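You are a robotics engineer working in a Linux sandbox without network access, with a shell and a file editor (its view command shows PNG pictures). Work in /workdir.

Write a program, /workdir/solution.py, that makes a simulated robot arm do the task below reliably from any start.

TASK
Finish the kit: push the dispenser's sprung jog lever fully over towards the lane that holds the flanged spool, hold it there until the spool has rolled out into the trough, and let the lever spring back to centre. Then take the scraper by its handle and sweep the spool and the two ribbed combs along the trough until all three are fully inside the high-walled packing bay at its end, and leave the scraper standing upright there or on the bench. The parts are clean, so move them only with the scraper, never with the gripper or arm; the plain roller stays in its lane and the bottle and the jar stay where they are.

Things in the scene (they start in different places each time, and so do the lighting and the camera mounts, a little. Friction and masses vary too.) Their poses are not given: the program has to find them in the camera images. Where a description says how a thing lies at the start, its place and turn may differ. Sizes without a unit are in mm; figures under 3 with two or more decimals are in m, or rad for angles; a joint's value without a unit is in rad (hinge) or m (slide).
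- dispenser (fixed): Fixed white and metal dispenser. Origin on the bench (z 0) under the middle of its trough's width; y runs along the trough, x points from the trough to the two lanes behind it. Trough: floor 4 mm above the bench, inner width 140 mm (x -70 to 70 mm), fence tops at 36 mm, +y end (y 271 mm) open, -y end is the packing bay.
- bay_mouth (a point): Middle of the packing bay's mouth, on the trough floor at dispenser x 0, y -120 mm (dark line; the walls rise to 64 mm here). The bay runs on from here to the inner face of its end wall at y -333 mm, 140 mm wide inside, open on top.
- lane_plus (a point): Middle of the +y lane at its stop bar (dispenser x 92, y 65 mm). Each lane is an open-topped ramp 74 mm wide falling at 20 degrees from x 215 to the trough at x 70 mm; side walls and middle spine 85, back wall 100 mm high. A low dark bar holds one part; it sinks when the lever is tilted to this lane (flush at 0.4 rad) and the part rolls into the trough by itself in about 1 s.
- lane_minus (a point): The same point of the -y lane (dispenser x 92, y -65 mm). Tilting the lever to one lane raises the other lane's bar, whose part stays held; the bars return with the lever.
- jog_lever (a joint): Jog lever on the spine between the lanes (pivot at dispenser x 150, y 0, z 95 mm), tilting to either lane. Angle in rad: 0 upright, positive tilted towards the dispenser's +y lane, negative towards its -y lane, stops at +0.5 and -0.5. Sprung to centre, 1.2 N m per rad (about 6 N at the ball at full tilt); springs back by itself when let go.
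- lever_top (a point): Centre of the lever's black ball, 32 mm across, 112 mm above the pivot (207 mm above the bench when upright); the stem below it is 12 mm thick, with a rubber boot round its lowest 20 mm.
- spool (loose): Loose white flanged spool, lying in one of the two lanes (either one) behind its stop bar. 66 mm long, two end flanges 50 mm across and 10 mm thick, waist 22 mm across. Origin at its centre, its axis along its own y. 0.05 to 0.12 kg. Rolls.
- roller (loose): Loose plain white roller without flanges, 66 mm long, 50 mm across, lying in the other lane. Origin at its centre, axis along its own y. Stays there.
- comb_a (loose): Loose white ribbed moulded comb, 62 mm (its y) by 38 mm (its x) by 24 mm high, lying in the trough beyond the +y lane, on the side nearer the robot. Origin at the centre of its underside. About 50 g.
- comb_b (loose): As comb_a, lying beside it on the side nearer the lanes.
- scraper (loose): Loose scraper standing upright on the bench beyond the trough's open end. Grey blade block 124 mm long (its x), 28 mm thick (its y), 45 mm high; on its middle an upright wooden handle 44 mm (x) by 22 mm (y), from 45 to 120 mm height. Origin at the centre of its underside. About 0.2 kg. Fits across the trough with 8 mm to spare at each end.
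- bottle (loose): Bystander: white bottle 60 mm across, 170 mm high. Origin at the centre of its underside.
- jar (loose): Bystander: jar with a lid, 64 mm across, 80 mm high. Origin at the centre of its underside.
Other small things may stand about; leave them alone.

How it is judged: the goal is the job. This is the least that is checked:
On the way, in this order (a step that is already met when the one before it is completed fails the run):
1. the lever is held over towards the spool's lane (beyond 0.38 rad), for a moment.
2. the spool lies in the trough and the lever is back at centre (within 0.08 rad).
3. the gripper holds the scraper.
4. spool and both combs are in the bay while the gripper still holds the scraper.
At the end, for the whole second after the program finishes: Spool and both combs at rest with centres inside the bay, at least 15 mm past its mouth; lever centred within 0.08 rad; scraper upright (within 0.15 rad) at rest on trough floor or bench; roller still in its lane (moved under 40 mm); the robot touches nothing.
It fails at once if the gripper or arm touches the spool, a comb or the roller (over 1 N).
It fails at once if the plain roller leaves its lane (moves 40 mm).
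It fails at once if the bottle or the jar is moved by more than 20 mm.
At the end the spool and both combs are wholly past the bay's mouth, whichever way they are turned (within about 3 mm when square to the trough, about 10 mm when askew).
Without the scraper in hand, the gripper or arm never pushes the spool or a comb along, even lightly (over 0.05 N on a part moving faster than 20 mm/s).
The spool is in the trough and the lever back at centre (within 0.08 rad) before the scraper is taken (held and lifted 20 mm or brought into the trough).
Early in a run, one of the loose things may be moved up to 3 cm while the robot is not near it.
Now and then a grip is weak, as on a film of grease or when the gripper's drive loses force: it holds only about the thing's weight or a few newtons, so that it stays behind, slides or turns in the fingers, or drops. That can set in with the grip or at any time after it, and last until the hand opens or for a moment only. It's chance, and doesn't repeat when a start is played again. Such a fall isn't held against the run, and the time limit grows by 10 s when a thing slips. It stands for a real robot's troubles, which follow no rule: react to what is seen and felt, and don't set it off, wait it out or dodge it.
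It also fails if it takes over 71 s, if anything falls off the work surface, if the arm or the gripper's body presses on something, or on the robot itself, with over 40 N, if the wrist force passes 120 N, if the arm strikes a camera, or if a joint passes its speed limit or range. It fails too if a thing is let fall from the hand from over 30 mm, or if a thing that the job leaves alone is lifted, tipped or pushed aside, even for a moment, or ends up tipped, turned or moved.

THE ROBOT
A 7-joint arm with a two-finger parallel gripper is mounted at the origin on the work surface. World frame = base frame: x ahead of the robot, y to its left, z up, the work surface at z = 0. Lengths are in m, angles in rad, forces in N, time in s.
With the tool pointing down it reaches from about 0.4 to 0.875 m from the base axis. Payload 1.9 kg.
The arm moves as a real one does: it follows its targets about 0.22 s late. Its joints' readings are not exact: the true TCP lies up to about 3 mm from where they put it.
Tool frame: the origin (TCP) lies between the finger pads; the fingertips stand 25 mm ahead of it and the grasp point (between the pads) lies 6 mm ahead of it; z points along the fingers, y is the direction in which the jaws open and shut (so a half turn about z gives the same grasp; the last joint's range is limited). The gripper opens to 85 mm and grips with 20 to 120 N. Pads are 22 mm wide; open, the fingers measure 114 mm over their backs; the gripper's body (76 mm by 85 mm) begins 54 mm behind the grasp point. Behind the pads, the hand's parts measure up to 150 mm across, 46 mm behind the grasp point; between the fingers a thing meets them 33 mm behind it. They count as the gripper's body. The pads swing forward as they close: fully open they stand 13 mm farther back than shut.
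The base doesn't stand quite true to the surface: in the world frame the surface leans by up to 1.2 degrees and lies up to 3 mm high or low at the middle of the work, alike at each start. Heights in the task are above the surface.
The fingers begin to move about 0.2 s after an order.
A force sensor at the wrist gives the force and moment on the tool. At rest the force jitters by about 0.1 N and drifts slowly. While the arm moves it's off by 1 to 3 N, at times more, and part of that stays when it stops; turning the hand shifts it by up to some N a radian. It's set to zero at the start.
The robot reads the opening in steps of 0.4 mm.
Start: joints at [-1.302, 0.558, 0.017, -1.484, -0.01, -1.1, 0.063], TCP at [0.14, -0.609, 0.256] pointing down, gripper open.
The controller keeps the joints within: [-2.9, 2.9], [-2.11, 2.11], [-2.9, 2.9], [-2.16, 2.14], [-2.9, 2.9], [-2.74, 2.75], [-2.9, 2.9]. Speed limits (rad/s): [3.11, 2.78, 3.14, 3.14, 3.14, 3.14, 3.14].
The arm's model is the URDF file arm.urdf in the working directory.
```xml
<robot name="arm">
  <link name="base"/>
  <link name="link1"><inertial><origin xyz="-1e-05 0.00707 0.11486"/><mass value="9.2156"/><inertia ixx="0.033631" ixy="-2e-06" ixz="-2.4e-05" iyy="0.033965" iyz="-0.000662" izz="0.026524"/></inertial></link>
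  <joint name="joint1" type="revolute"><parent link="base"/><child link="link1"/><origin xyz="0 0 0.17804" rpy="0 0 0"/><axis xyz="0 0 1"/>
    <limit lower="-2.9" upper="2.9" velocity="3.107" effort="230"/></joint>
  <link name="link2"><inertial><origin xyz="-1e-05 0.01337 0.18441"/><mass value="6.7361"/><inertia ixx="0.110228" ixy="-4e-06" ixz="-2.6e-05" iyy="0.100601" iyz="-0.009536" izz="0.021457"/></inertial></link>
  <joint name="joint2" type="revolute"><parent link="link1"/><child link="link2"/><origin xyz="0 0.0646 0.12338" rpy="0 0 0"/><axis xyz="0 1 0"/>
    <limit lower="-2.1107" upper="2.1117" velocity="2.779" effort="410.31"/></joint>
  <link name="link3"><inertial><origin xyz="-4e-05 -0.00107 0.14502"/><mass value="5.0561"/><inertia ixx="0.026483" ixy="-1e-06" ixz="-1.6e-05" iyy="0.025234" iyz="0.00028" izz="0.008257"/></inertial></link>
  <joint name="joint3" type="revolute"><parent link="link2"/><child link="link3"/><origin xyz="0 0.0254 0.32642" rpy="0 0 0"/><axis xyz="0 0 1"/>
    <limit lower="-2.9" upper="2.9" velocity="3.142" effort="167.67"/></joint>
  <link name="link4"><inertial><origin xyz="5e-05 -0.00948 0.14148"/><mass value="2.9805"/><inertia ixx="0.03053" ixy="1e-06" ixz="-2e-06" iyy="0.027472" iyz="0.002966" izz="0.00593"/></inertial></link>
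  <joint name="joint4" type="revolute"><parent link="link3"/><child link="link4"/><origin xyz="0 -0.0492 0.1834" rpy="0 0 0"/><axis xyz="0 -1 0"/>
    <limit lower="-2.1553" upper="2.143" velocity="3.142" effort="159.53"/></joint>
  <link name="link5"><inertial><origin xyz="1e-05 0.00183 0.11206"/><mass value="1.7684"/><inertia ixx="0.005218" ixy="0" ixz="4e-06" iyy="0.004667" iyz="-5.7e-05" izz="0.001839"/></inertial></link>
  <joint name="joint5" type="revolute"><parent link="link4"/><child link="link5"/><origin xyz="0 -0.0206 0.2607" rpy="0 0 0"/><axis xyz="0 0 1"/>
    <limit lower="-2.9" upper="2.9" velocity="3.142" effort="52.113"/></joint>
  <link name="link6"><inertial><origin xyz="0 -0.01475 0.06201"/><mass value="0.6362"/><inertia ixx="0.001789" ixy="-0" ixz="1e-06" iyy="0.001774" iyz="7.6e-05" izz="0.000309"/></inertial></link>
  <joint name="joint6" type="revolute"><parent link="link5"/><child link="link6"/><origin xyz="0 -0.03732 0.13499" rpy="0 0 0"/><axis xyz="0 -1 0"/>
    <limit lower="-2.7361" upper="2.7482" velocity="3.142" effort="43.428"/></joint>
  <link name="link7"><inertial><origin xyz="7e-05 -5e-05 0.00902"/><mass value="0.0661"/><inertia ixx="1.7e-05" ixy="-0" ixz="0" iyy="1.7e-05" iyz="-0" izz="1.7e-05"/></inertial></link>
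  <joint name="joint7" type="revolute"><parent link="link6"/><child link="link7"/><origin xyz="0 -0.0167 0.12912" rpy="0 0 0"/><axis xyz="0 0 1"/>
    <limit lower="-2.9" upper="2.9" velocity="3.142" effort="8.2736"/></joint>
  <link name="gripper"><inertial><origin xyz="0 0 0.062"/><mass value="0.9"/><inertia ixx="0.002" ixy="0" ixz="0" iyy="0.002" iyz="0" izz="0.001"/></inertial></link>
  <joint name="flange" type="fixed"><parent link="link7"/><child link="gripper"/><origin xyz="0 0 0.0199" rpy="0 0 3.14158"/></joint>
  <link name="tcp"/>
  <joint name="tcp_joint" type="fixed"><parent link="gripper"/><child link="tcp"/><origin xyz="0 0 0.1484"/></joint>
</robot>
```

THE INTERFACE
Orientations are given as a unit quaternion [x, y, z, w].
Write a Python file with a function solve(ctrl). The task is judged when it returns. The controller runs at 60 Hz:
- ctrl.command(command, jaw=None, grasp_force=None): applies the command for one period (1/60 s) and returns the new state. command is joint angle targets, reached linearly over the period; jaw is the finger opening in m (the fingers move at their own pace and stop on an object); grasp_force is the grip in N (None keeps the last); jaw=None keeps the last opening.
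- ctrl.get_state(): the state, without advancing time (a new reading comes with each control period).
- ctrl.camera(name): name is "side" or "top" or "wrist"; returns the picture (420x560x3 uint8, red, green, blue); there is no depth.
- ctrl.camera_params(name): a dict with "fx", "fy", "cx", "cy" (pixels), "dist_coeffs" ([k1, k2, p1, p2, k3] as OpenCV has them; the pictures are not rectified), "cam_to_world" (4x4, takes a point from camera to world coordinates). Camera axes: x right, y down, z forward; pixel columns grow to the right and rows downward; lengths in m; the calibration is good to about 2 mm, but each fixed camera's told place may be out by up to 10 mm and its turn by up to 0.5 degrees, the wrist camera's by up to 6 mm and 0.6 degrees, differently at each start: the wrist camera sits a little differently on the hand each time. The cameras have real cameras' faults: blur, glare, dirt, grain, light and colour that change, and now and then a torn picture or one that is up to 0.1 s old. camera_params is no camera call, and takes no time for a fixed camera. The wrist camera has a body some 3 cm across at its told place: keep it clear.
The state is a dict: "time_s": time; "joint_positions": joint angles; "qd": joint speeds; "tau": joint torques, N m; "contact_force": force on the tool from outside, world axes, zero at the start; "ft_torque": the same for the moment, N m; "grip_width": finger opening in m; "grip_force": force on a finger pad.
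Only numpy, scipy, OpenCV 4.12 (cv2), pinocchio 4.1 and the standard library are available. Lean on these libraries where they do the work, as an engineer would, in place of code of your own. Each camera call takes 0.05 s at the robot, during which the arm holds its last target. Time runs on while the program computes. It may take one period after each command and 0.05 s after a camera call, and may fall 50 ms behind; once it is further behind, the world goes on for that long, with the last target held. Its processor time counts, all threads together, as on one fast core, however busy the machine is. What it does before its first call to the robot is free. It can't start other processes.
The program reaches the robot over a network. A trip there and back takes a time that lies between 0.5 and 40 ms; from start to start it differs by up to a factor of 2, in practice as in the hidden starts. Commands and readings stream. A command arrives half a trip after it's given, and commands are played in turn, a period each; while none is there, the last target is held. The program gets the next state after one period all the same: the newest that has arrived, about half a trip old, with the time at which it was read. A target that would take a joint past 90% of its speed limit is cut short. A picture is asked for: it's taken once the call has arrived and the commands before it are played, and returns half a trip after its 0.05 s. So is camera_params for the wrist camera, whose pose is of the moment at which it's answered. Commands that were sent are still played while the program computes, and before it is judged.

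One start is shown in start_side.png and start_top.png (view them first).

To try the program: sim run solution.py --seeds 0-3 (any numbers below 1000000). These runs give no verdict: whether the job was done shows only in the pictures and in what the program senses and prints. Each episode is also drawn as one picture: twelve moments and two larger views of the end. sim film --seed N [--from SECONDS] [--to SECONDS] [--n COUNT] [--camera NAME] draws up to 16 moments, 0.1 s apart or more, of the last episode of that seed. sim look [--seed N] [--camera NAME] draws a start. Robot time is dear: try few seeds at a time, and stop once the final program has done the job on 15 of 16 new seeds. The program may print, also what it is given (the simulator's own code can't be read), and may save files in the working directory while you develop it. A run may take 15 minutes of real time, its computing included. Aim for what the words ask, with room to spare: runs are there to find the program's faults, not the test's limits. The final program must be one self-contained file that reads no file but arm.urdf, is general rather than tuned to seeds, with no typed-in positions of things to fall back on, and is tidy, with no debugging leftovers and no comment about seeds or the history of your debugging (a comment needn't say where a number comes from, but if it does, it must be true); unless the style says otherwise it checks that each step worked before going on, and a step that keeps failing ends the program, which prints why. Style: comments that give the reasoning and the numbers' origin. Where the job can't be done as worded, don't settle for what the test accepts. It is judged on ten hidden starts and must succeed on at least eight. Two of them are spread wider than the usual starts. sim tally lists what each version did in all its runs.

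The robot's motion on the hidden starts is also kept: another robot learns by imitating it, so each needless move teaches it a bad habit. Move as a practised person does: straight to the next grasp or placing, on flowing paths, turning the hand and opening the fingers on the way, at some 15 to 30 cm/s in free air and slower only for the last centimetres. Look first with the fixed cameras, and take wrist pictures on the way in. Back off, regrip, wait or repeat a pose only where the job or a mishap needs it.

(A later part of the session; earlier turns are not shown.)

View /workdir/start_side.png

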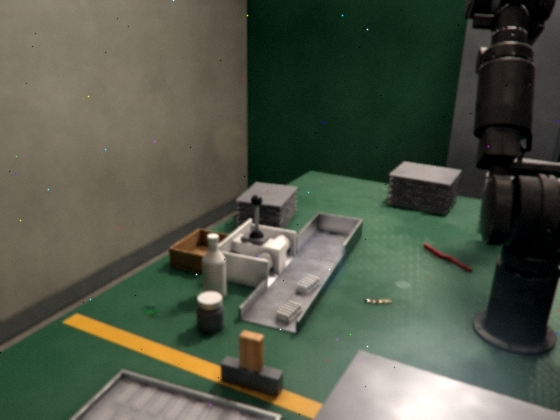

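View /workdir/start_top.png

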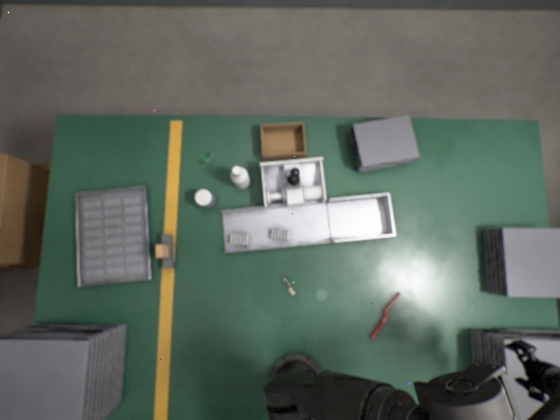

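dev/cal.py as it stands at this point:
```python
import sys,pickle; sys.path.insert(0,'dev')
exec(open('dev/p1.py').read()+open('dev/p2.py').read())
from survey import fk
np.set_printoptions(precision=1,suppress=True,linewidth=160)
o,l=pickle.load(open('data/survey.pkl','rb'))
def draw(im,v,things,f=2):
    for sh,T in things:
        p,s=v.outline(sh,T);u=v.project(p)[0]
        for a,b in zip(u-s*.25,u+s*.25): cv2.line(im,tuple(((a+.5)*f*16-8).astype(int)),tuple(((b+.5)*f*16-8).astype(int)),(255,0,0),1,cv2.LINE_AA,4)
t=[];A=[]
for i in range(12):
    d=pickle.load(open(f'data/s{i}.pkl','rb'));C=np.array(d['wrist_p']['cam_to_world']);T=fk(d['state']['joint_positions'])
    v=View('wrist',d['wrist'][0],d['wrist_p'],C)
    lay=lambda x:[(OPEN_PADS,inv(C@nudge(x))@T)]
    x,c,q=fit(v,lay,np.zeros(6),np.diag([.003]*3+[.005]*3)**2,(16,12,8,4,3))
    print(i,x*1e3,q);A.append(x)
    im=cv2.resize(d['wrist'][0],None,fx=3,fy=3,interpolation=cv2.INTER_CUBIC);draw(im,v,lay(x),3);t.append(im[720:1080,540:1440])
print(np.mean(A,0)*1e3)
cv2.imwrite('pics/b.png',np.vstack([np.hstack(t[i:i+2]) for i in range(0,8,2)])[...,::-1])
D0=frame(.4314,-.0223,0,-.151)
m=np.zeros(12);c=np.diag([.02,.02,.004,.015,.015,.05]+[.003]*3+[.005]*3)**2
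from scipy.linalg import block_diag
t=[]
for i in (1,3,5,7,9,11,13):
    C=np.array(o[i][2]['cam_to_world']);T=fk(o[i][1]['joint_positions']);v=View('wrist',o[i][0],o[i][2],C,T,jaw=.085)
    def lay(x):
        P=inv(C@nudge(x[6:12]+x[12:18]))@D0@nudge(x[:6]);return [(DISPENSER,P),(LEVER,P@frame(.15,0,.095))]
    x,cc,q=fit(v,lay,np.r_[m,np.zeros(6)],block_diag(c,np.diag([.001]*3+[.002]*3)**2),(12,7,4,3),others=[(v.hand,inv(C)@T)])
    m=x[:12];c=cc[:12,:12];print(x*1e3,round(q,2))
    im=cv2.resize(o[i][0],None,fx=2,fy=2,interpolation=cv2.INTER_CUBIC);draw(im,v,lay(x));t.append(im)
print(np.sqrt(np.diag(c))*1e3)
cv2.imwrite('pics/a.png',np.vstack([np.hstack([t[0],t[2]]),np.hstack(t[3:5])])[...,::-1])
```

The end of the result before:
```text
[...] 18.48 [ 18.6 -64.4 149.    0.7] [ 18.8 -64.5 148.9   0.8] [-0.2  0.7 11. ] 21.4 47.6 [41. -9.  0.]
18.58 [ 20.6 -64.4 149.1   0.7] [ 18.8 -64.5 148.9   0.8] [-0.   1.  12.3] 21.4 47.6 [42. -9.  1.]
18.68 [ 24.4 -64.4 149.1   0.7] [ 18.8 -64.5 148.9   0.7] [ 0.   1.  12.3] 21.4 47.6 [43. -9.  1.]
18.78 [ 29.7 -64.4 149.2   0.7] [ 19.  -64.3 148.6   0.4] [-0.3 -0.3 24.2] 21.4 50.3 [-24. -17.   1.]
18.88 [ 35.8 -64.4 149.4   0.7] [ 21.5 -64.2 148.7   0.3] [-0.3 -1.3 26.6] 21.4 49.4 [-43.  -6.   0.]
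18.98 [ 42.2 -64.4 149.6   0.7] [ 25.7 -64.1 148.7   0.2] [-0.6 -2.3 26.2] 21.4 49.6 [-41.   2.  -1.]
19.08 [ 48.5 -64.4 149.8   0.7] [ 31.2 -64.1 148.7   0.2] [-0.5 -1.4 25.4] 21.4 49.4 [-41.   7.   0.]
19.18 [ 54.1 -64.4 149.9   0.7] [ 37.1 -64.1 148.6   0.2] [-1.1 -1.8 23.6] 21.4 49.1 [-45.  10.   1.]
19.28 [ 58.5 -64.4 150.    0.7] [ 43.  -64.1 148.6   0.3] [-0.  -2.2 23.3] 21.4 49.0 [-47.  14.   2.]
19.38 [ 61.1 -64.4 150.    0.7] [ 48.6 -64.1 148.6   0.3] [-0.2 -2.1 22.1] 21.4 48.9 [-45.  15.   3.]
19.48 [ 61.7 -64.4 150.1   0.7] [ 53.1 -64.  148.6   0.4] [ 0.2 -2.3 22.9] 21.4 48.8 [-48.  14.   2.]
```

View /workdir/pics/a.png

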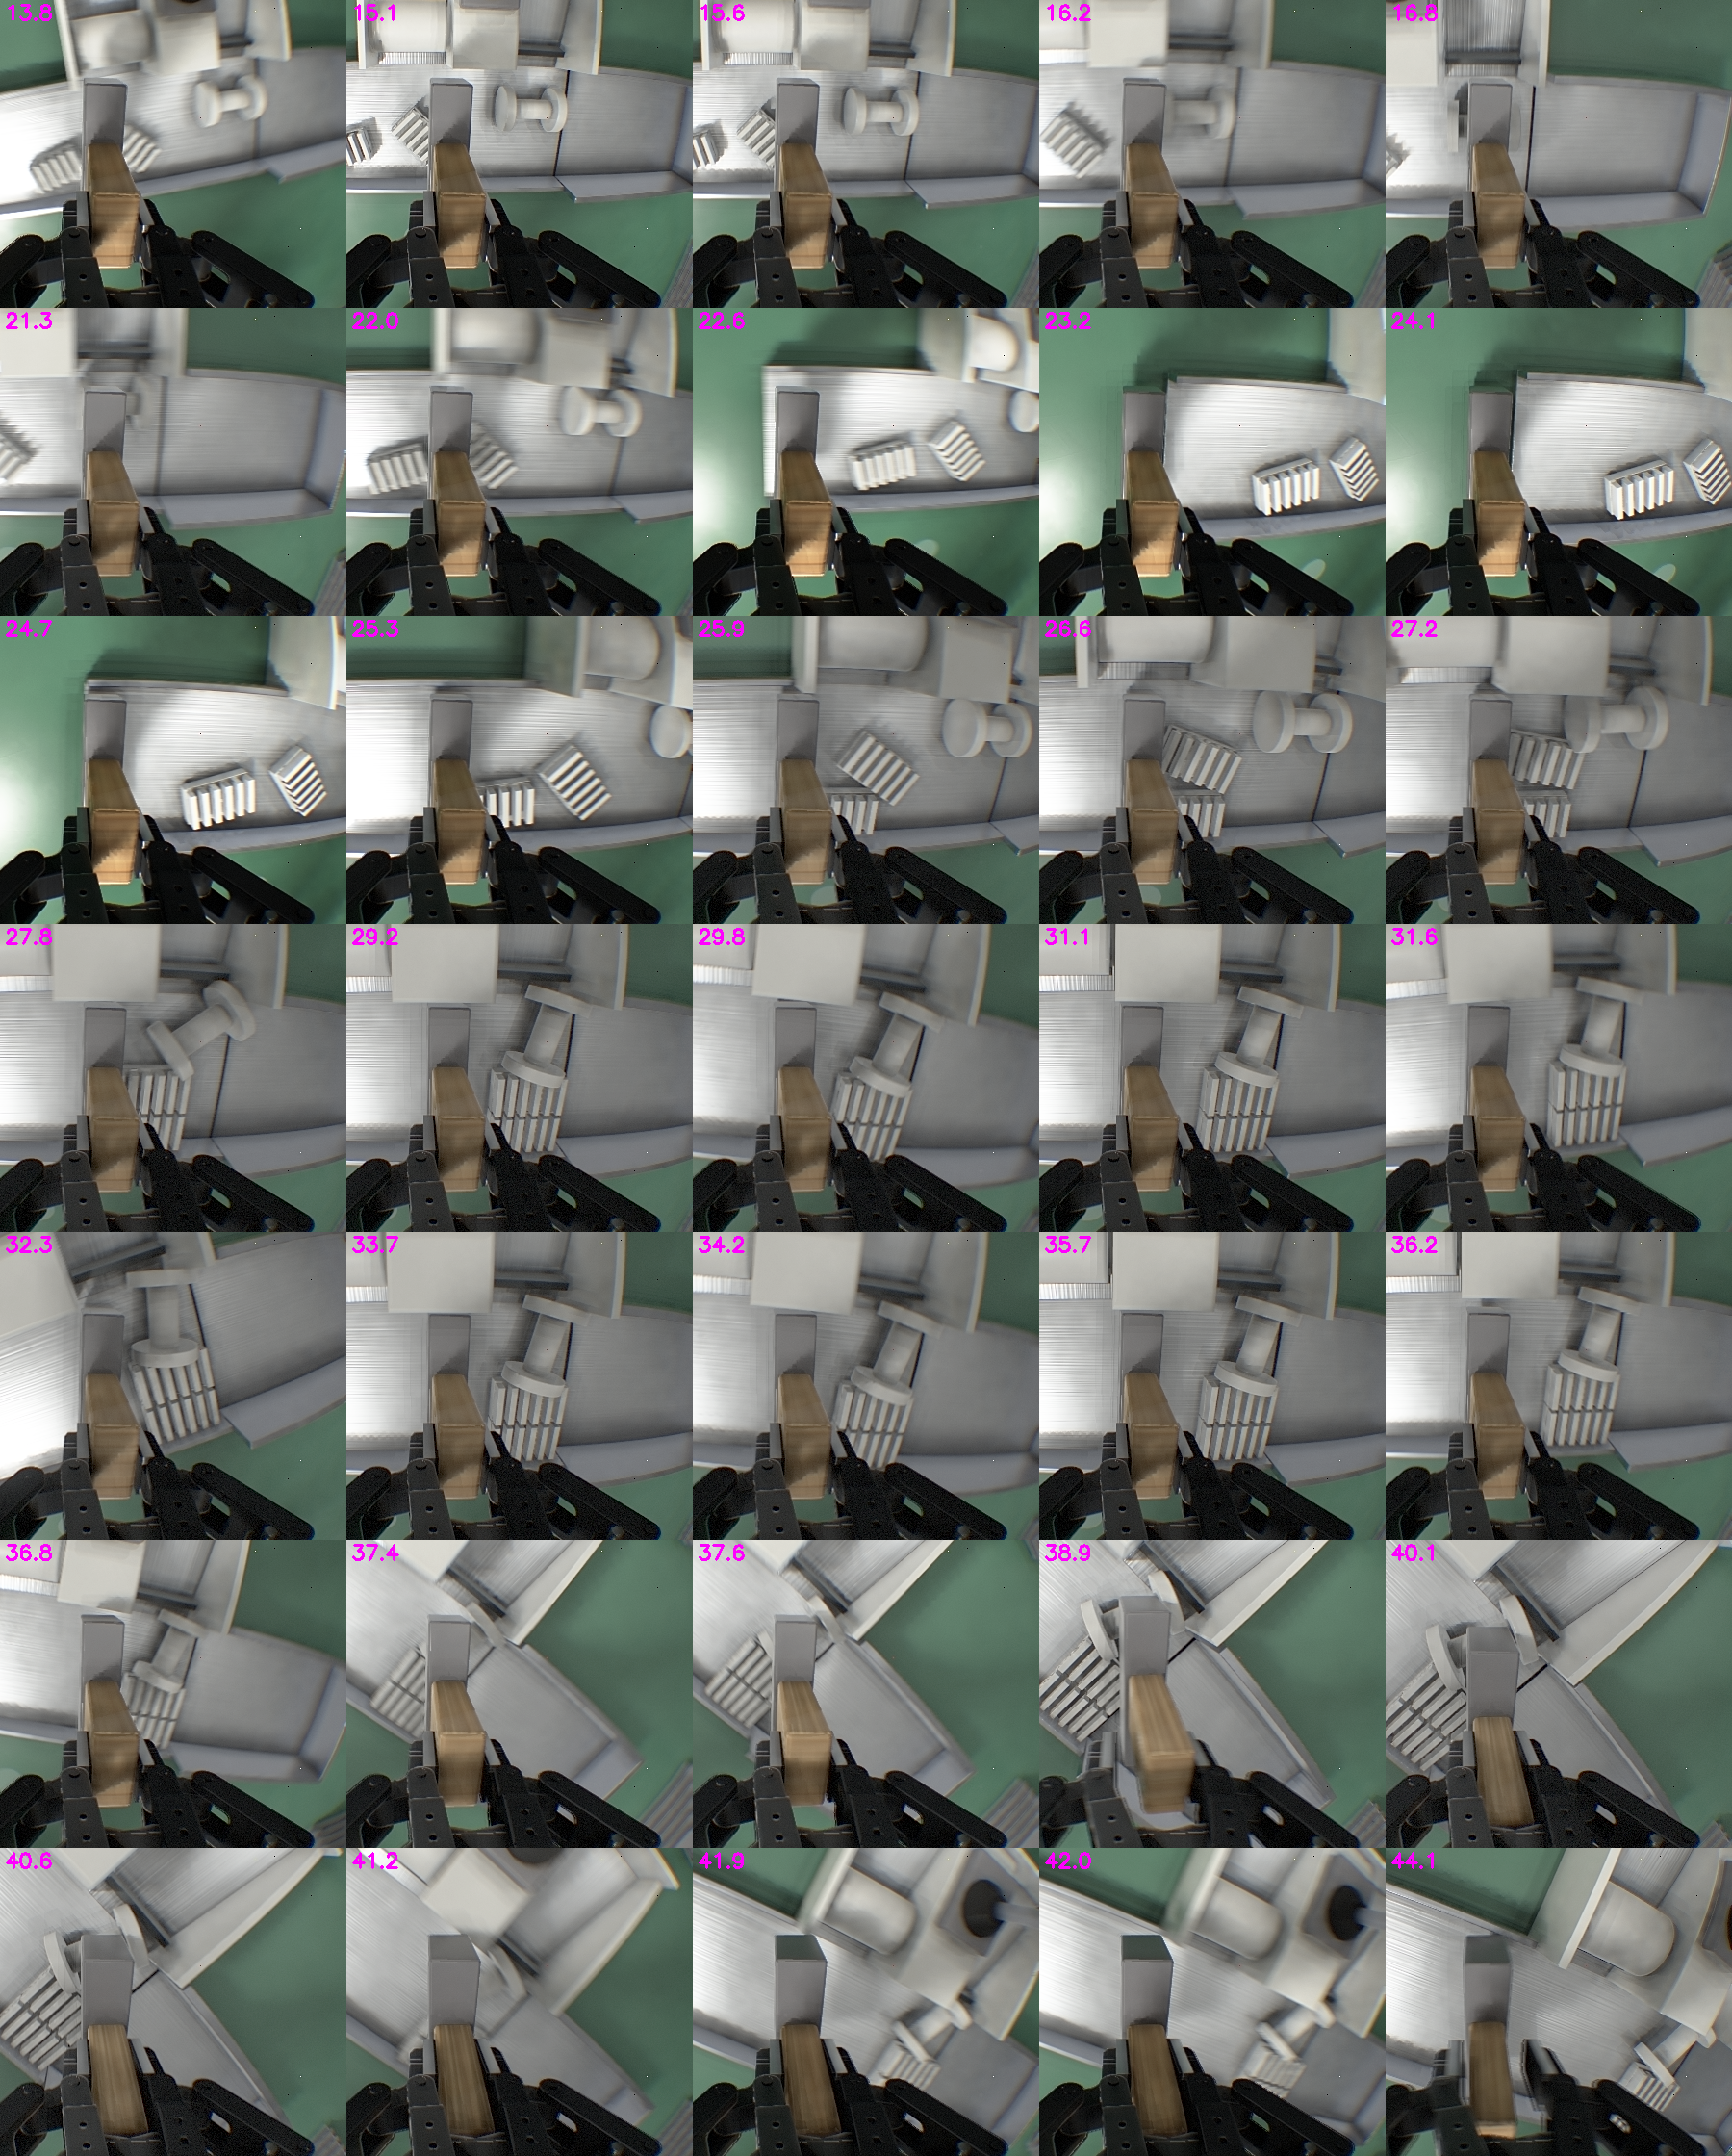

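```bash
cd /workdir; python -m pip list 2>/dev/null; python -c "import mujoco; print(mujoco.__version__)"; which gcc g++ cc
```

```text
3.10.0
which: no gcc in (/usr/local/sbin:/usr/local/bin:/usr/sbin:/usr/bin:/sbin:/bin)
which: no g++ in (/usr/local/sbin:/usr/local/bin:/usr/sbin:/usr/bin:/sbin:/bin)
which: no cc in (/usr/local/sbin:/usr/local/bin:/usr/sbin:/usr/bin:/sbin:/bin)
```

```bash
cd /workdir; cat > dev/mini.py <<'E'
"""Rough stand-in for the trough, from the task's dimensions (mm), to compare sweeping strategies."""
import mujoco, numpy as np
def box(x0,x1,y0,y1,z0,z1): return f'<geom type="box" pos="{(x0+x1)/2e3} {(y0+y1)/2e3} {(z0+z1)/2e3}" size="{(x1-x0)/2e3} {(y1-y0)/2e3} {(z1-z0)/2e3}"/>'
class W:
    def __init__(s,seed,side=None,sx=None):
        r=s.r=np.random.default_rng(seed);s.mu=mu=r.uniform(.3,.9);s.side=side or r.choice([-1,1]);a=np.radians(20)
        g=''.join(box(*b) for b in[(-90,70,-350,340,-20,4),(-85,-70,-120,271,0,36),(70,85,108,271,0,36),(-75,-70,-338,-120,0,64),(70,85,-338,-120,0,64),(70,85,-120,-108,0,36),(-75,75,-348,-333,0,64),(70,213,102,108,0,85),(70,213,-108,-102,0,85),(70,213,-28,28,0,85),(86,94,-102,102,0,22)])
        g+=f'<geom type="box" size=".075 .102 .005" euler="0 -20 0" pos="{.07+.075*np.cos(a)+.005*np.sin(a)} 0 {.004+.075*np.sin(a)-.005*np.cos(a)}"/>'
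        m=r.uniform(.05,.12);cy=lambda y0,y1,R,k:f'<geom type="cylinder" fromto="0 {y0} 0 0 {y1} 0" size="{R}" mass="{m*k}" condim="6"/>'
        s.m=mujoco.MjModel.from_xml_string(f'''<mujoco><option timestep=".002" cone="elliptic" impratio="5" integrator="implicitfast"/><default><geom friction="{mu} .0005 .0002" solref=".006 1" solimp=".95 .99 .001"/></default><worldbody>{g}
<body gravcomp="1"><joint name="x" type="slide" axis="1 0 0"/><joint name="y" type="slide" axis="0 1 0"/><joint name="z" type="slide" axis="0 0 1"/><joint name="a" armature=".005"/><geom type="box" size=".062 .014 .0225" pos="0 0 .0225" mass=".5"/></body>
<body><freejoint/>{cy(-.033,-.023,.025,.35)}{cy(.023,.033,.025,.35)}{cy(-.023,.023,.011,.3)}</body>
{'<body><freejoint/><geom type="box" size=".019 .031 .012" mass=".05"/></body>'*2}</worldbody>
<actuator><position joint="x" kp="5000" kv="100"/><position joint="y" kp="3500" kv="80"/><position joint="z" kp="10000" kv="140"/><position joint="a" kp="100" kv="1.5"/></actuator></mujoco>''')
        d=s.d=mujoco.MjData(s.m);s.p=np.array([0,300,9,0.]);s.t=0
        while 1:
            d.qpos[:4]=d.ctrl[:]=s.p*[1e-3,1e-3,1e-3,1]
            x=(r.uniform(-30,62) if sx is None else r.uniform(*sx)) if s.side<0 else 66
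            for i,(X,Y,Z,A) in enumerate([(x,s.side*65+r.uniform(-3,3),29,r.normal(0,.03))]+[(r.uniform(-48,40),r.uniform(55,230),16,r.normal(0,.3)) for _ in(0,1)]):
                d.qpos[4+7*i:11+7*i]=[X/1e3,Y/1e3,Z/1e3+2e-4,np.cos(A/2),0,0,np.sin(A/2)]
            mujoco.mj_forward(s.m,d)
            if all(c.dist>-3e-4 for c in d.contact): break
        if s.side>0: d.qvel[4]=-.4;d.qvel[8]=-16
        mujoco.mj_step(s.m,d,1200 if s.side>0 else 20)
    def part(s,i):
        R=s.d.xmat[2+i].reshape(3,3);a=np.arctan2(-R[0,1],R[1,1]);return np.r_[s.d.xpos[2+i][:2]*1e3,(a+np.pi/2)%np.pi-np.pi/2]
    def go(s,x,y,z,a,v=100,lim=9):
        g=np.array([x,y,z,a]);p0=s.p.copy();n=int(max(np.linalg.norm((g-p0)[:3])/v,abs(g-p0)[3]/1.2)/.02)+1;hit=None
        for i in range(n):
            s.p=p0+(g-p0)*(i+1)/n;s.d.ctrl[:]=s.p*[1e-3,1e-3,1e-3,1];mujoco.mj_step(s.m,s.d,10);s.t+=.02
            if hit is None and np.linalg.norm(s.d.qfrc_constraint[:3])>lim: hit=i,s.d.qpos[:4]*[1e3,1e3,1e3,1]
            if hit and i>hit[0]+2: break
        if hit: s.p=hit[1]
        return hit is None
    def done(s): return all(s.part(i)[1]<-150 and abs(s.part(i)[0])<70 for i in range(3))
E
cat > dev/m1.py <<'E'
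import sys;sys.path.insert(0,'dev')
from mini import *
from multiprocessing import Pool
def f(a):
    seed,sl=a;w=W(seed);x=w.part(0)[0]
    ok=w.go(0,270,9,sl) and w.go(0,-70,9,sl,120) and w.go(0,-126,8,0,50) or w.p[1]<-112
    return w.side,x,ok and w.done(),w.p[1],*w.part(0),w.mu
if __name__=='__main__':
  np.set_printoptions(precision=2,suppress=True)
  with Pool(4) as P:
    for sl in(0,-.25,-.5,.25,.5):
        R=np.array(P.map(f,[(s,sl) for s in range(400)]));m=R[:,0]<0
        print(sl,'plus jam %.2f'%(1-R[~m,2].mean()),'minus by x',[(a,round(1-R[m&(R[:,1]>a)&(R[:,1]<b),2].mean().item(),2)) for a,b in((-40,0),(0,15),(15,25),(25,35),(35,45),(45,70))])
        if sl==0: print(np.percentile(R[~m,1],[10,50,75,90]));print(R[(R[:,2]==0)&(R[:,1]<45)])
E
time python dev/m1.py
```

```text
Still running in the background as job /tmp/bash_jobs.1000/3b7c3d0b9498 (pid 31468).
```

```bash
cd /workdir; kill -- -$(cat /tmp/bash_jobs.1000/3b7c3d0b9498/pid); sed -i 's/if s.side<0 else 66/if s.side<0 else 58/; s/r.uniform(-30,62)/r.uniform(-30,60)/' dev/mini.py; export OMP_NUM_THREADS=1; time timeout 400 python -u dev/m1.py
```

```text
0 plus jam 0.42 minus by x [(-40, 0.17), (0, 0.15), (15, 0.28), (25, 0.27), (35, 0.24), (45, 0.91)]
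[-41.82   2.86  24.76  39.36]
[[   1.     34.25    0.     61.92   47.05    6.82   -0.07    0.68]
 [   1.    -37.8     0.    183.47  -37.96   67.35    0.02    0.87]
 [   1.    -36.98    0.    104.55  -37.32  -11.41   -0.14    0.82]
 [  -1.     21.82    0.    130.4    21.82  -63.48   -0.03    0.87]
 [   1.    -28.96    0.     49.41  -26.5    -4.37   -0.      0.82]
 [  -1.     40.62    0.     34.43   41.01  -73.72    0.17    0.77]
 [  -1.     33.46    0.    -51.16   33.34 -104.96   -0.      0.84]
 [   1.    -38.05    0.    231.21  -38.04   60.36   -0.04    0.87]
 [  -1.     25.98    0.     78.07   26.02  -62.05   -0.03    0.84]
 [   1.     40.25    0.    121.51   48.35   54.69   -0.23    0.87]
 [   1.    -26.31    0.    142.83  -29.13   26.92    0.01    0.8 ]
 [   1.     -2.6     0.    -26.2    16.09 -129.62   -1.25    0.71]
 [   1.      9.36    0.     61.2     6.68    7.44   -0.      0.87]
 [  -1.     26.18    0.    147.61   26.23  -65.17   -0.04    0.85]
 [   1.     24.66    0.     95.13   34.49   34.58    0.97    0.55]
 [   1.     30.51    0.      9.52   37.06  -38.03   -1.56    0.8 ]
 [  -1.     27.12    0.    -39.67   45.46 -124.81   -0.01    0.84]
 [  -1.     34.88    0.    -68.04   36.45 -114.84   -0.      0.78]
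 [  -1.     24.8     0.    -14.27   46.51 -123.84   -0.05    0.74]
 [   1.     39.32    0.    133.44   43.45   64.87   -0.31    0.9 ]
 [   1.     12.41    0.     97.48   19.58  -18.43   -0.      0.89]
 [  -1.    -26.13    0.    118.57  -26.05  -62.16    0.03    0.8 ]
 [   1.     25.04    0.      8.98   24.31 -107.16    0.      0.87]
 [  -1.     -6.56    0.     68.61    2.71  -65.29    0.02    0.89]
 [   1.     19.49    0.     51.7    28.44   -8.31    0.99    0.81]
 [   1.    -36.93    0.     26.65    3.78  -97.93   -1.26    0.86]
 [   1.     10.02    0.     82.73   14.29  -33.2     0.      0.74]
 [   1.     40.94    0.    102.12   39.3    45.81    0.65    0.86]
 [   1.    -38.62    0.    140.51  -39.02   24.53   -0.      0.87]
 [  -1.     22.15    0.    -17.75   22.89 -133.75    0.      0.8 ]
 [   1.    -44.17    0.     97.12  -44.87   43.23   -0.      0.7 ]
 [  -1.     -0.15    0.    111.79    0.31  -64.63    0.05    0.89]
 [  -1.     10.23    0.    -46.26  -44.56 -138.15   -0.01    0.88]
 [  -1.    -29.89    0.    133.34  -29.87  -67.62   -0.03    0.89]
 [   1.    -10.57    0.    -26.78    9.73 -127.56   -1.05    0.3 ]
 [   1.      0.85    0.    -26.78    9.61 -126.24   -1.22    0.49]
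 [  -1.     23.52    0.     18.73   20.48  -96.42   -0.25    0.88]
 [   1.     43.97    0.    116.99   46.45    6.1    -0.05    0.58]
 [   1.     -1.73    0.    -26.74    7.17 -124.44   -1.17    0.58]
 [   1.     39.85    0.    121.96   45.94    5.79   -0.03    0.77]
 [   1.     33.81    0.    -22.38   45.22  -69.62    0.02    0.34]
 [  -1.      7.08    0.    -22.32   -8.3  -197.56   -0.24    0.85]
 [   1.    -12.16    0.    119.31   -6.12   28.7    -0.5     0.85]
 [  -1.    -18.46    0.    197.39  -18.75  -63.6     0.01    0.85]
 [   1.     17.44    0.    102.94   52.67   12.87   -0.29    0.77]
 [   1.    -39.72    0.    114.28  -40.42   -1.41   -0.      0.87]
 [  -1.     28.74    0.     49.44   29.09 -128.56    0.01    0.88]
 [   1.      5.5     0.    114.2    -4.9    15.62   -1.07    0.86]
 [   1.     11.68    0.     29.44   39.14  -79.17    0.37    0.7 ]
 [  -1.     23.28    0.    164.28   23.3   -63.9     0.01    0.89]
 [   1.    -38.31    0.    102.34  -28.75   44.41   -0.82    0.77]
 [   1.      7.77    0.    103.31    0.05   15.05   -0.94    0.62]
 [   1.     15.12    0.     61.42   19.97  -54.59    0.      0.82]
 [  -1.     24.17    0.    -23.18   56.37  -70.95    0.16    0.47]
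 [   1.     18.5     0.    123.78   33.8     7.88   -0.      0.87]
 [   1.    -14.35    0.    -26.66   12.18 -129.57   -1.25    0.47]
 [   1.     31.8     0.     62.78   50.67   10.46   -0.21    0.73]
 [  -1.     -2.      0.     30.02   -0.57 -107.24   -1.14    0.69]
 [   1.     30.33    0.     49.53   33.18   -4.6     0.      0.82]
 [   1.    -29.56    0.    181.14  -30.59   65.65    0.01    0.89]
 [   1.     37.29    0.    153.6    33.65   38.24    0.8     0.83]
 [   1.      4.84    0.     56.59   47.09    6.96   -0.08    0.7 ]
 [  -1.      9.94    0.    -12.84    7.97 -128.99   -0.      0.83]
 [  -1.     -3.11    0.     14.59  -29.39  -87.02   -0.73    0.78]
 [  -1.     41.12    0.      8.15   39.48  -86.37    0.8     0.59]
 [   1.     -4.8     0.    -26.63   14.02 -128.83   -1.22    0.57]
 [   1.     12.59    0.     59.08   27.75   -0.64    1.03    0.79]
 [   1.     19.87    0.    120.45   30.55   21.3     0.62    0.73]
 [   1.     27.6     0.     15.79   37.75  -91.21    1.01    0.8 ]
 [   1.     31.5     0.     20.74   41.85  -33.3     0.      0.77]
 [   1.      5.46    0.    152.29    9.3    36.42    0.      0.85]
 [  -1.     40.16    0.    192.6    40.23  -63.12    0.04    0.9 ]
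 [   1.    -37.72    0.     54.14  -33.24  -59.2    -0.44    0.75]
 [   1.     22.27    0.    -27.02   12.04 -134.37    0.73    0.81]
 [  -1.    -11.89    0.      8.75  -12.46 -107.26    0.      0.81]
 [   1.     41.96    0.    124.45   46.26    6.08   -0.04    0.72]
 [  -1.    -17.83    0.     -2.74  -44.45  -90.06   -0.      0.7 ]
 [   1.    -39.98    0.    226.12  -39.95   67.25    0.      0.76]
 [   1.     31.54    0.    118.58   47.05    6.95   -0.08    0.64]
 [   1.     17.32    0.    -26.84   10.17 -130.22   -1.24    0.63]
 [   1.     12.93    0.    -14.18   46.27 -123.84   -0.05    0.85]
 [  -1.     36.5     0.    -27.19   39.64  -83.38    0.62    0.77]
 [  -1.     -8.42    0.    159.57   -7.73  -62.23   -0.04    0.9 ]
 [   1.     26.06    0.    123.47   41.35    6.69   -0.07    0.86]
 [   1.     33.05    0.    113.8    52.43   55.23   -0.3     0.88]
 [   1.     25.2     0.    102.27   51.31   10.92   -0.23    0.43]
 [   1.     22.46    0.     61.73   49.68    9.78   -0.18    0.47]
 [  -1.     30.21    0.    130.46   30.3   -63.11    0.01    0.86]
 [  -1.      8.07    0.     18.57    8.49  -97.38   -0.      0.89]
 [  -1.     23.05    0.     27.96   23.76  -88.25    0.01    0.85]
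 [   1.     12.98    0.    -83.14   36.89 -124.63   -1.57    0.87]
 [   1.    -27.18    0.    -24.82  -32.47 -140.72   -0.      0.75]
 [   1.    -12.93    0.    -26.84    8.51 -125.61   -1.18    0.43]
 [   1.     -9.24    0.    171.85   -6.72   45.85   -0.05    0.84]
 [   1.      5.01    0.    157.1    14.91   41.42    0.      0.86]
 [  -1.    -17.48    0.    197.81  -17.68  -62.42   -0.01    0.87]
 [   1.    -40.77    0.     90.04  -39.99  -25.85    0.      0.76]
 [   1.     18.6     0.    136.55   39.95   49.      0.17    0.8 ]
 [   1.     35.67    0.    -22.39   44.82  -69.64    0.02    0.72]
 [   1.      5.2     0.     42.33   17.48  -73.42    0.      0.86]
 [   1.     17.62    0.     42.3    31.02  -12.54    1.27    0.86]
 [   1.     38.99    0.    107.3    45.8    60.3     0.02    0.58]
 [   1.     25.9     0.    -60.63   34.65 -106.62   -1.57    0.78]
 [   1.     32.48    0.    105.     44.45   49.12    0.74    0.46]
 [   1.     -7.84    0.    -27.52   13.37 -128.32   -1.19    0.32]
 [   1.     16.27    0.    106.75   57.55   59.5     0.12    0.49]
 [   1.     -4.12    0.    -16.15   45.37 -124.88   -0.01    0.78]
 [   1.     13.46    0.     94.84   11.6   -18.9    -0.54    0.78]]
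-0.25 plus jam 0.44 minus by x [(-40, 0.17), (0, 0.27), (15, 0.4), (25, 0.42), (35, 0.59), (45, 0.94)]
-0.5 plus jam 0.56 minus by x [(-40, 0.44), (0, 0.5), (15, 0.64), (25, 0.77), (35, 0.71), (45, 0.97)]
0.25 plus jam 0.83 minus by x [(-40, 0.67), (0, 0.58), (15, 0.64), (25, 0.62), (35, 0.82), (45, 0.97)]
0.5 plus jam 0.99 minus by x [(-40, 1.0), (0, 1.0), (15, 1.0), (25, 0.96), (35, 1.0), (45, 1.0)]

real	1m27.398s
user	5m18.784s
sys	0m0.275s
```

```bash
cd /workdir; python - <<'E'
exec(open('dev/ed.py').read())
sub('mini','r.uniform(.3,.9)','r.uniform(.25,.55)','hit=None\n','hit=None;F=[0,0]\n','if hit is None and np.linalg.norm(s.d.qfrc_constraint[:3])>lim:','F.append(np.linalg.norm(s.d.qfrc_constraint[:3]))\n            if hit is None and min(F[-3:])>lim*.7:','hit[0]+2','hit[0]+1')
E
export OMP_NUM_THREADS=1; time timeout 400 python -u dev/m1.py
```

```text
0 plus jam 0.13 minus by x [(-40, 0.02), (0, 0.0), (15, 0.04), (25, 0.04), (35, 0.06), (45, 0.91)]
[-43.35  -4.89  12.91  31.2 ]
[[   1.     -9.76    0.    -27.77   11.19 -125.15   -1.2     0.46]
 [   1.     33.68    0.     32.59   43.35  -75.07    0.26    0.42]
 [  -1.     27.12    0.    -29.83   50.66 -119.44   -0.21    0.52]
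 [   1.     32.79    0.    106.61   59.9    60.29    0.06    0.53]
 [   1.     42.09    0.    146.5    46.95   60.02   -0.05    0.44]
 [   1.    -12.91    0.    -27.36    8.   -130.36   -1.19    0.27]
 [   1.    -11.31    0.    -27.6     9.31 -129.2    -1.18    0.34]
 [   1.     34.98    0.     36.43   43.41  -73.67    0.19    0.39]
 [   1.     -4.13    0.    102.51    2.75   11.02   -0.91    0.27]
 [   1.    -14.35    0.     78.32    6.9    -8.64   -0.41    0.52]
 [   1.      0.76    0.    -27.78   11.03 -126.84   -1.2     0.53]
 [   1.    -40.63    0.    102.57  -28.46   37.04   -0.88    0.48]
 [   1.    -15.25    0.    -27.86   11.85 -127.22   -1.19    0.34]
 [   1.     26.13    0.    102.31   39.87   46.79    0.61    0.47]
 [  -1.     -2.01    0.     32.25   -7.96  -97.84   -1.08    0.45]
 [   1.     16.33    0.     90.31   45.36    5.05   -0.01    0.52]
 [   1.     34.55    0.    106.78   55.83   60.44    0.03    0.5 ]
 [  -1.     41.12    0.     -1.41   41.19  -85.62    0.89    0.39]
 [   1.     18.4     0.     60.2    49.28    9.13   -0.16    0.45]
 [   1.     -4.44    0.    -27.78   12.62 -127.36   -1.2     0.38]
 [   1.      0.08    0.    -27.63   13.86 -132.54   -1.03    0.42]
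 [   1.     18.57    0.     29.26   47.39  -76.84    0.46    0.51]
 [  -1.     21.84    0.    -22.99   61.15  -69.38    0.02    0.41]
 [   1.      3.89    0.    -27.72   10.29 -127.73   -1.2     0.41]
 [   1.      1.06    0.    -27.52    8.47 -125.44   -1.11    0.26]
 [   1.     36.59    0.    -22.99   44.73  -69.72    0.02    0.44]
 [   1.     44.89    0.     30.64   46.93  -77.32    0.53    0.49]
 [   1.     -1.73    0.    -27.58    9.81 -131.63   -1.18    0.44]
 [   1.    -13.91    0.    -27.93   12.39 -126.47   -1.21    0.26]
 [   1.     10.56    0.    -27.52   10.6  -132.29   -1.14    0.49]]
-0.25 plus jam 0.06 minus by x [(-40, 0.0), (0, 0.04), (15, 0.12), (25, 0.27), (35, 0.29), (45, 0.91)]
-0.5 plus jam 0.12 minus by x [(-40, 0.02), (0, 0.23), (15, 0.48), (25, 0.54), (35, 0.59), (45, 0.97)]
0.25 plus jam 0.76 minus by x [(-40, 0.52), (0, 0.54), (15, 0.64), (25, 0.5), (35, 0.59), (45, 0.94)]
0.5 plus jam 0.98 minus by x [(-40, 1.0), (0, 1.0), (15, 1.0), (25, 1.0), (35, 1.0), (45, 1.0)]

real	1m43.746s
user	6m33.517s
sys	0m0.250s
```

```bash
cd /workdir; cat > dev/m2.py <<'E'
import sys,copy,pickle;sys.path.insert(0,'dev')
from mini import *
from multiprocessing import Pool
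def sweep(w,v=70):
    return (w.go(0,-126,9,0,v) or w.p[1]<-112) and w.done()
def back(w,d,z=9): y=w.p[1]+d; w.go(w.p[0],y,w.p[2],w.p[3],100,99); return y
def slant(a,x=0,d=45,z=9):
    def f(w):
        y0=w.p[1];e=62*abs(np.sin(a))+14*np.cos(a)-14;y=back(w,max(e+8,25) if abs(a)<1.2 else 58);w.go(0,y,z,a);w.go(x,y,z,a);w.go(x,y0+e-d,z,a,45)
        w.go(x,y,z,a,100,99);w.go(0,y,z,a,100,99);w.go(0,y,9,0,100,99)
    return f
def raised(a,x=0):
    def f(w):
        y0=w.p[1];y=back(w,45);w.go(0,y,40,0);w.go(x,y,40,a);w.go(x,max(y0-130,-80),40,a,50);w.go(x,y,40,a,100,99);w.go(0,y,40,0,100,99);w.go(0,y,9,0)
    return f
def rub(w):
    y=w.p[1]
    for i in range(4): w.go(6*(-1)**(i+1),y-1-i,9,0,30,25)
    w.go(0,y+10,9,0,100,99)
def roll(w):
    y=back(w,30);x,Y,a=w.part(0)
    if x+25*abs(np.cos(a))+33*abs(np.sin(a))<68 or abs(a)>.9: return
    f=np.array([np.cos(a),np.sin(a)]);p=np.array([x,Y])-10*f;q=p-40*f;o=(0,p[1]-p[0]*np.tan(a))
    w.go(0,y,68,0,200,99);w.go(*o,68,a,200,99);w.go(*p,68,a,200,99);w.go(*p,38,a,60,60);w.go(*q,38,a,40,99);w.go(*q,68,a,100,99);w.go(*o,68,a,200,99);w.go(0,y,68,0,200,99);w.go(0,y,9,0)
def hard(w): w.go(0,w.p[1]-25,9,0,30,45); back(w,15)
A={'none':lambda w:back(w,25),'roll':roll,'rub':rub,'hard':hard,'up0':raised(0),'up+':raised(.5),'up-':raised(-.5)}
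for a,x in((-.35,0),(-.6,0),(-.9,15),(-.9,-15),(.45,0),(.9,15),(.9,-15)): A[f's{a},{x}']=slant(a,x,60)
for x in(-52,-25,0,25,50): A[f'p{x}']=slant(1.57,x,110)
def jam(seed):
    w=W(seed);return None if sweep(w,110) else w
def clone(w): v=copy.copy(w);v.d=copy.copy(w.d);v.p=w.p.copy();return v
def f(seed):
    w=jam(seed)
    if not w: return
    r=[]
    for a in A.values(): v=clone(w);a(v);r.append(sweep(v))
    return seed,w.p[1],[w.part(i) for i in range(3)],r
if __name__=='__main__':
    with Pool(4) as P: R=[r for r in P.map(f,range(700),4) if r]
    pickle.dump(R,open('data/jams.pkl','wb'));M=np.array([r[3] for r in R]);print(len(R))
    for n,c in zip(A,M.T): print(n,c.mean().round(2),'of those not solved by roll',c[~M[:,1]].mean().round(2))
    print('any',M.any(1).mean())
    import cv2;t=[]
    for seed,y,ps,r in [r for r in R if not r[3][1]][:48]:
        im=np.full((210,300,3),255,np.uint8);T=lambda x,Y:(int(y+40-Y),int(100-x))
        for a,b in(((-70,400),(-70,-400)),((70,400),(70,102)),((70,28),(70,-28)),((70,-102),(70,-400)),((62,y-14),(-62,y-14))): cv2.line(im,T(*a),T(*b),0,2)
        for p,(h,k),c in zip(ps,((25,33),(19,31),(19,31)),((0,0,255),(255,0,0),(255,0,0))):
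            C,S=np.cos(p[2]),np.sin(p[2]);cv2.polylines(im,[np.array([T(p[0]+C*u-S*v,p[1]+S*u+C*v) for u,v in((h,k),(h,-k),(-h,-k),(-h,k))])],True,c)
        n=[n for n,k in zip(A,r) if k]
        for j in(0,1): cv2.putText(im,' '.join(n[j*6:j*6+6]),(2,186+14*j),0,.38,0)
        t.append(im)
    t+=[t[0]*0]*(-len(t)%6);cv2.imwrite('pics/a.png',np.vstack([np.hstack(t[i:i+6]) for i in range(0,len(t),6)]))
E
export OMP_NUM_THREADS=1; time timeout 1500 python -u dev/m2.py
```

View /workdir/pics/a.png

```text
121
none 0.05 of those not solved by roll 0.0
roll 0.5 of those not solved by roll 0.0
rub 0.12 of those not solved by roll 0.07
hard 0.14 of those not solved by roll 0.08
up0 0.21 of those not solved by roll 0.25
up+ 0.11 of those not solved by roll 0.12
up- 0.18 of those not solved by roll 0.23
s-0.35,0 0.12 of those not solved by roll 0.0
s-0.6,0 0.1 of those not solved by roll 0.02
s-0.9,15 0.12 of those not solved by roll 0.07
s-0.9,-15 0.1 of those not solved by roll 0.07
s0.45,0 0.08 of those not solved by roll 0.03
s0.9,15 0.1 of those not solved by roll 0.05
s0.9,-15 0.06 of those not solved by roll 0.0
p-52 0.18 of those not solved by roll 0.17
p-25 0.14 of those not solved by roll 0.05
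p0 0.1 of those not solved by roll 0.05
p25 0.22 of those not solved by roll 0.3
p50 0.17 of those not solved by roll 0.12
any 0.743801652892562

real	2m15.496s
user	8m54.807s
sys	0m0.221s
```

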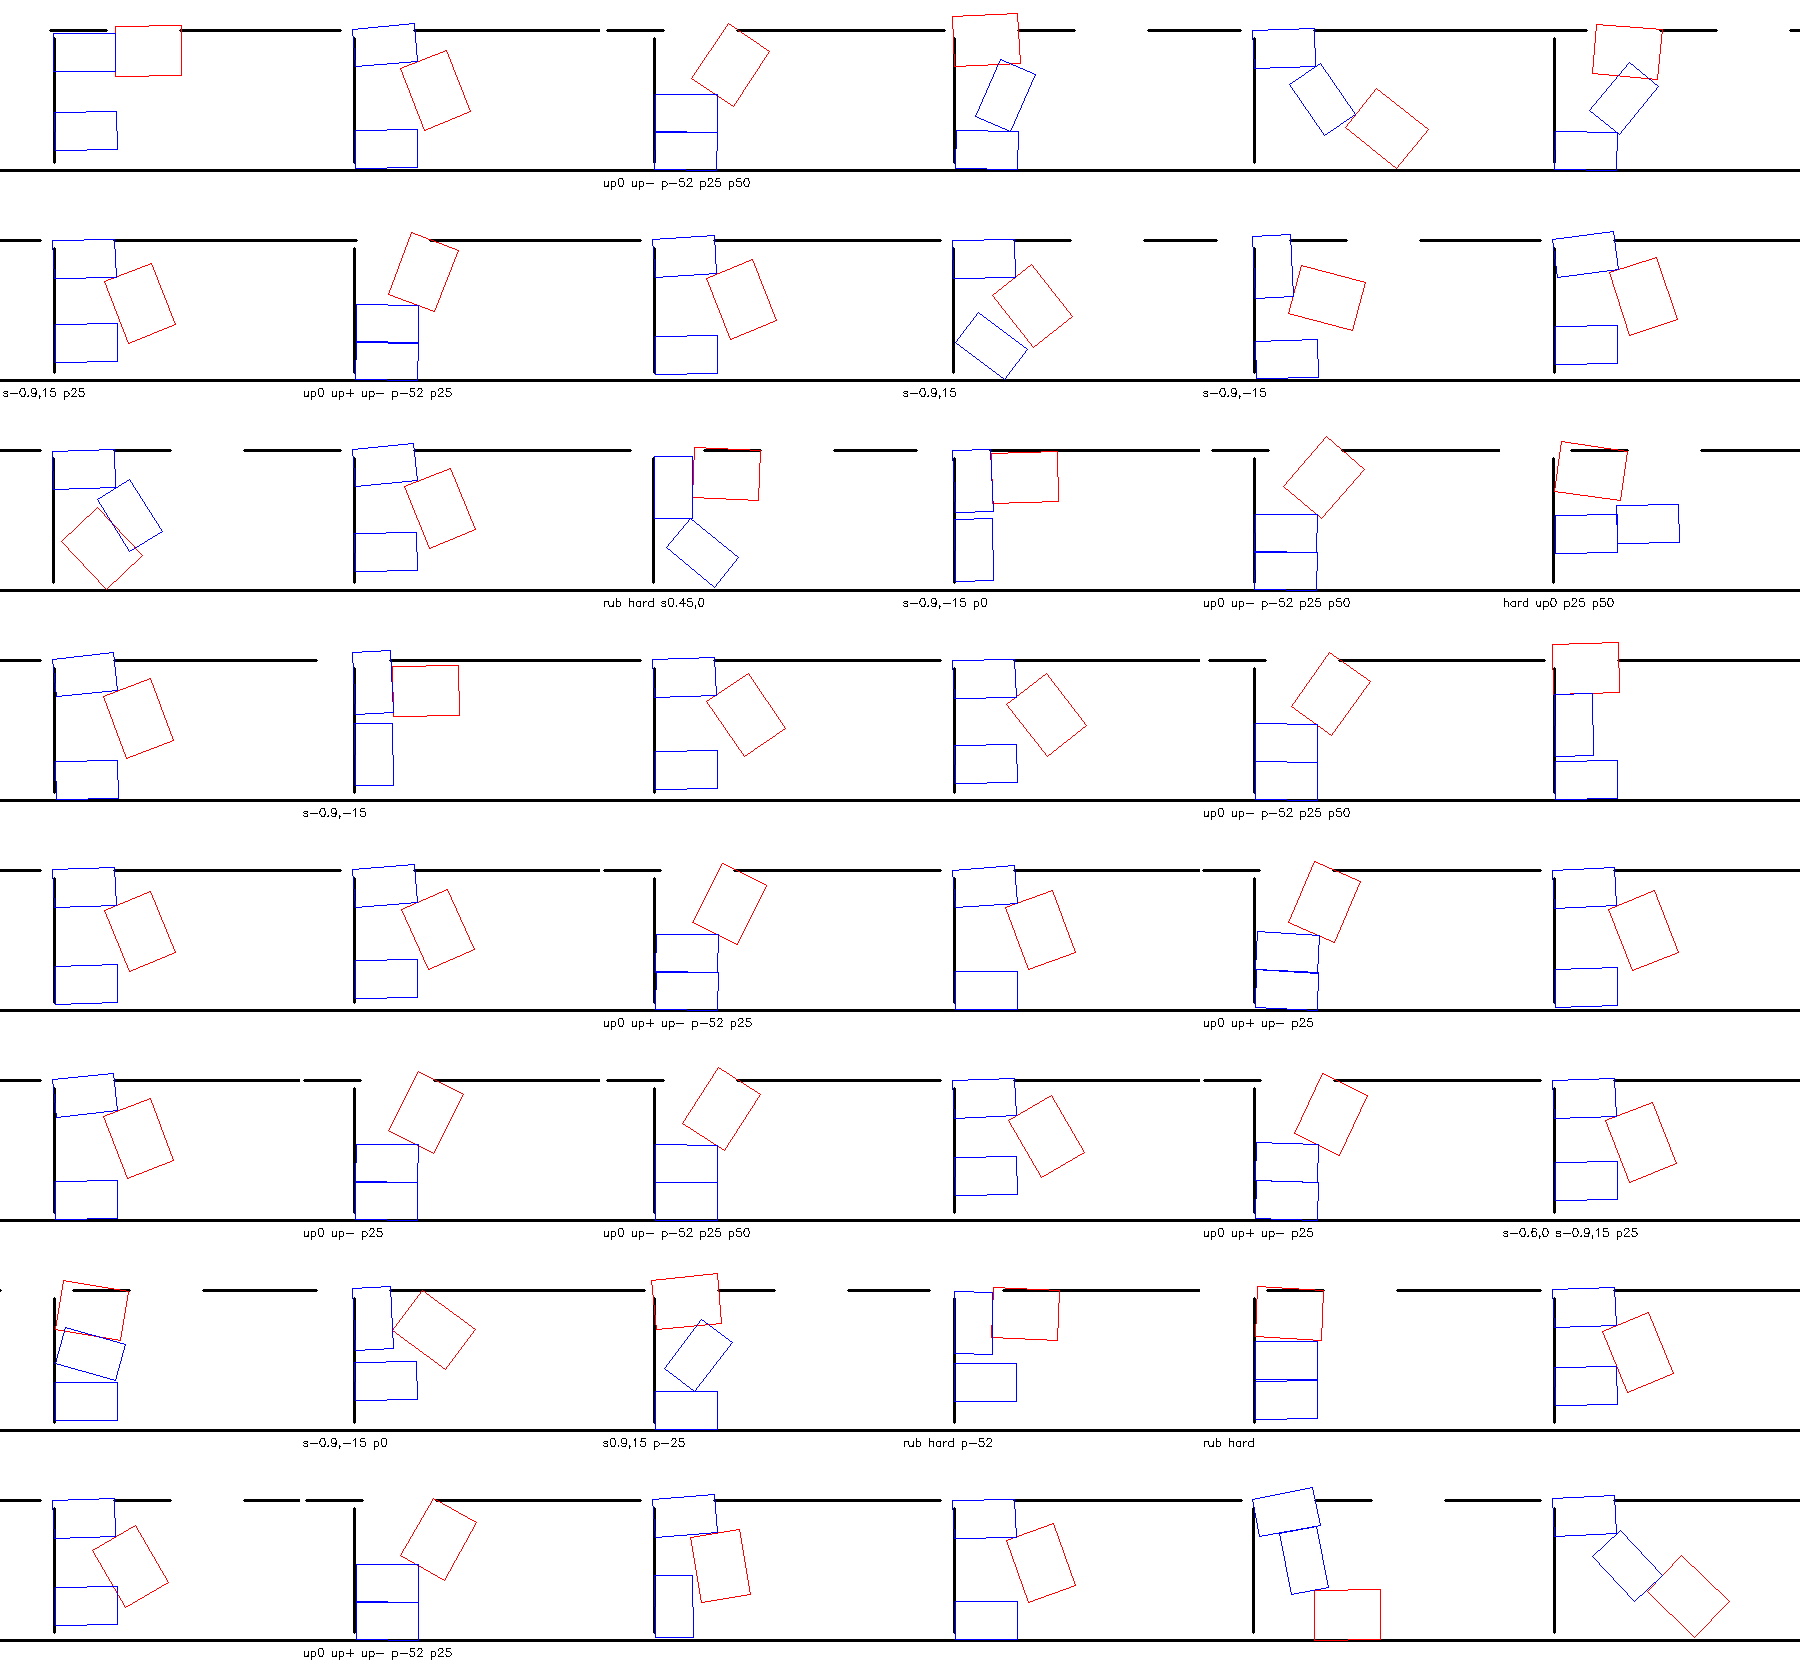

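```bash
cd /workdir; sed -i 's|pos="0 0 .0225" mass=".5"|pos="0 0 .0225" mass=".5" friction="{mu*(1,1.3,1.8)[seed%3]} .0005 .0002"|' dev/mini.py; cat > dev/m3.py <<'E'
import sys;sys.path.insert(0,'dev')
from m2 import *
def lane(w,y): return 1 if y>(76 if w.side>0 else 102) else -1
def draw(dy=0,x0=35,off=-4,end=True):
    def f(w):
        y0=w.p[1];y=back(w,20);Y=lane(w,y0)*65+off
        w.go(0,y,68,0,200,99);w.go(0,Y,68,0,200,99);w.go(x0,Y,68,0,200,99);w.go(x0,Y,24,0,20,5);z=w.p[2]-1.5
        w.go(x0,Y,z,0,20,99);w.go(8,Y,z,0,40,99);w.go(-6,Y+dy,z,0,40,99);w.go(-6,Y+dy,68,0,100,99);y=max(y,y0+dy+12);w.go(0,y,68,0,200,99);w.go(0,y,9,0)
    return f
def up(w):
    y0=w.p[1];y=back(w,20);w.go(0,y,36,0);w.go(0,max(y0-130,-126),36,0,60);w.go(0,y,36,0,100,99);w.go(0,y,9,0)
def sw(w,sl,v=70):
    if sl and w.p[1]>-30:
        w.go(0,w.p[1]+8,9,0,100,99)
        if not(w.go(0,w.p[1],9,sl) and w.go(0,-60,9,sl,v)): return False
    return sweep(w,v)
S={'d u d u':[draw(),up]*2,'D u D u':[draw(25),up]*2,'u D u D':[up,draw(25)]*2,'d u D p':[draw(),up,draw(30),slant(1.57,25,110)],'D u d-12 up':[draw(25),up,draw(0,35,-14),up]}
def f(a):
    seed,sl=a;w=W(seed);sl=sl*(w.side>0)
    if sw(w,sl,110): return
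    out=[]
    for seq in S.values():
        v=clone(w);k=9
        for i,act in enumerate(seq):
            if v.p[3]: v.go(0,v.p[1]+10,v.p[2],0,100,99);v.p[1]-=10;
            act(v)
            if sw(v,sl): k=i;break
        out.append(k)
    return w.side,*out
if __name__=='__main__':
  with Pool(4) as P:
    for sl in(0,-.12,-.22):
        M=np.array([r for r in P.map(f,[(s,sl) for s in range(600)],4) if r]);print('slant',sl,'jams +',(M[:,0]>0).sum(),'-',(M[:,0]<0).sum())
        for n,c in zip(S,M.T[1:]): print('  ',n,'left +',[int((c[M[:,0]>0]>i).sum()) for i in range(4)],'-',[int((c[M[:,0]<0]>i).sum()) for i in range(4)])
E
export OMP_NUM_THREADS=1; time timeout 1800 python -u dev/m3.py
```

```text
slant 0 jams + 49 - 53
   d u d u left + [16, 14, 7, 6] - [6, 6, 4, 4]
   D u D u left + [17, 16, 6, 6] - [8, 7, 4, 4]
   u D u D left + [41, 12, 9, 4] - [45, 5, 5, 2]
   d u D p left + [16, 14, 5, 5] - [6, 6, 4, 4]
   D u d-12 up left + [17, 16, 5, 4] - [8, 7, 5, 5]
slant -0.12 jams + 38 - 53
   d u d u left + [17, 14, 10, 8] - [6, 6, 4, 4]
   D u D u left + [19, 12, 6, 3] - [8, 7, 4, 4]
   u D u D left + [28, 11, 9, 5] - [45, 5, 5, 2]
   d u D p left + [17, 14, 10, 8] - [6, 6, 4, 4]
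   D u d-12 up left + [19, 12, 5, 4] - [8, 7, 5, 5]
slant -0.22 jams + 26 - 53
   d u d u left + [14, 11, 11, 9] - [6, 6, 4, 4]
   D u D u left + [15, 12, 11, 11] - [8, 7, 4, 4]
   u D u D left + [22, 10, 8, 7] - [45, 5, 5, 2]
   d u D p left + [14, 11, 9, 9] - [6, 6, 4, 4]
   D u d-12 up left + [15, 12, 10, 9] - [8, 7, 5, 5]

real	4m11.085s
user	16m29.847s
sys	0m0.300s
```

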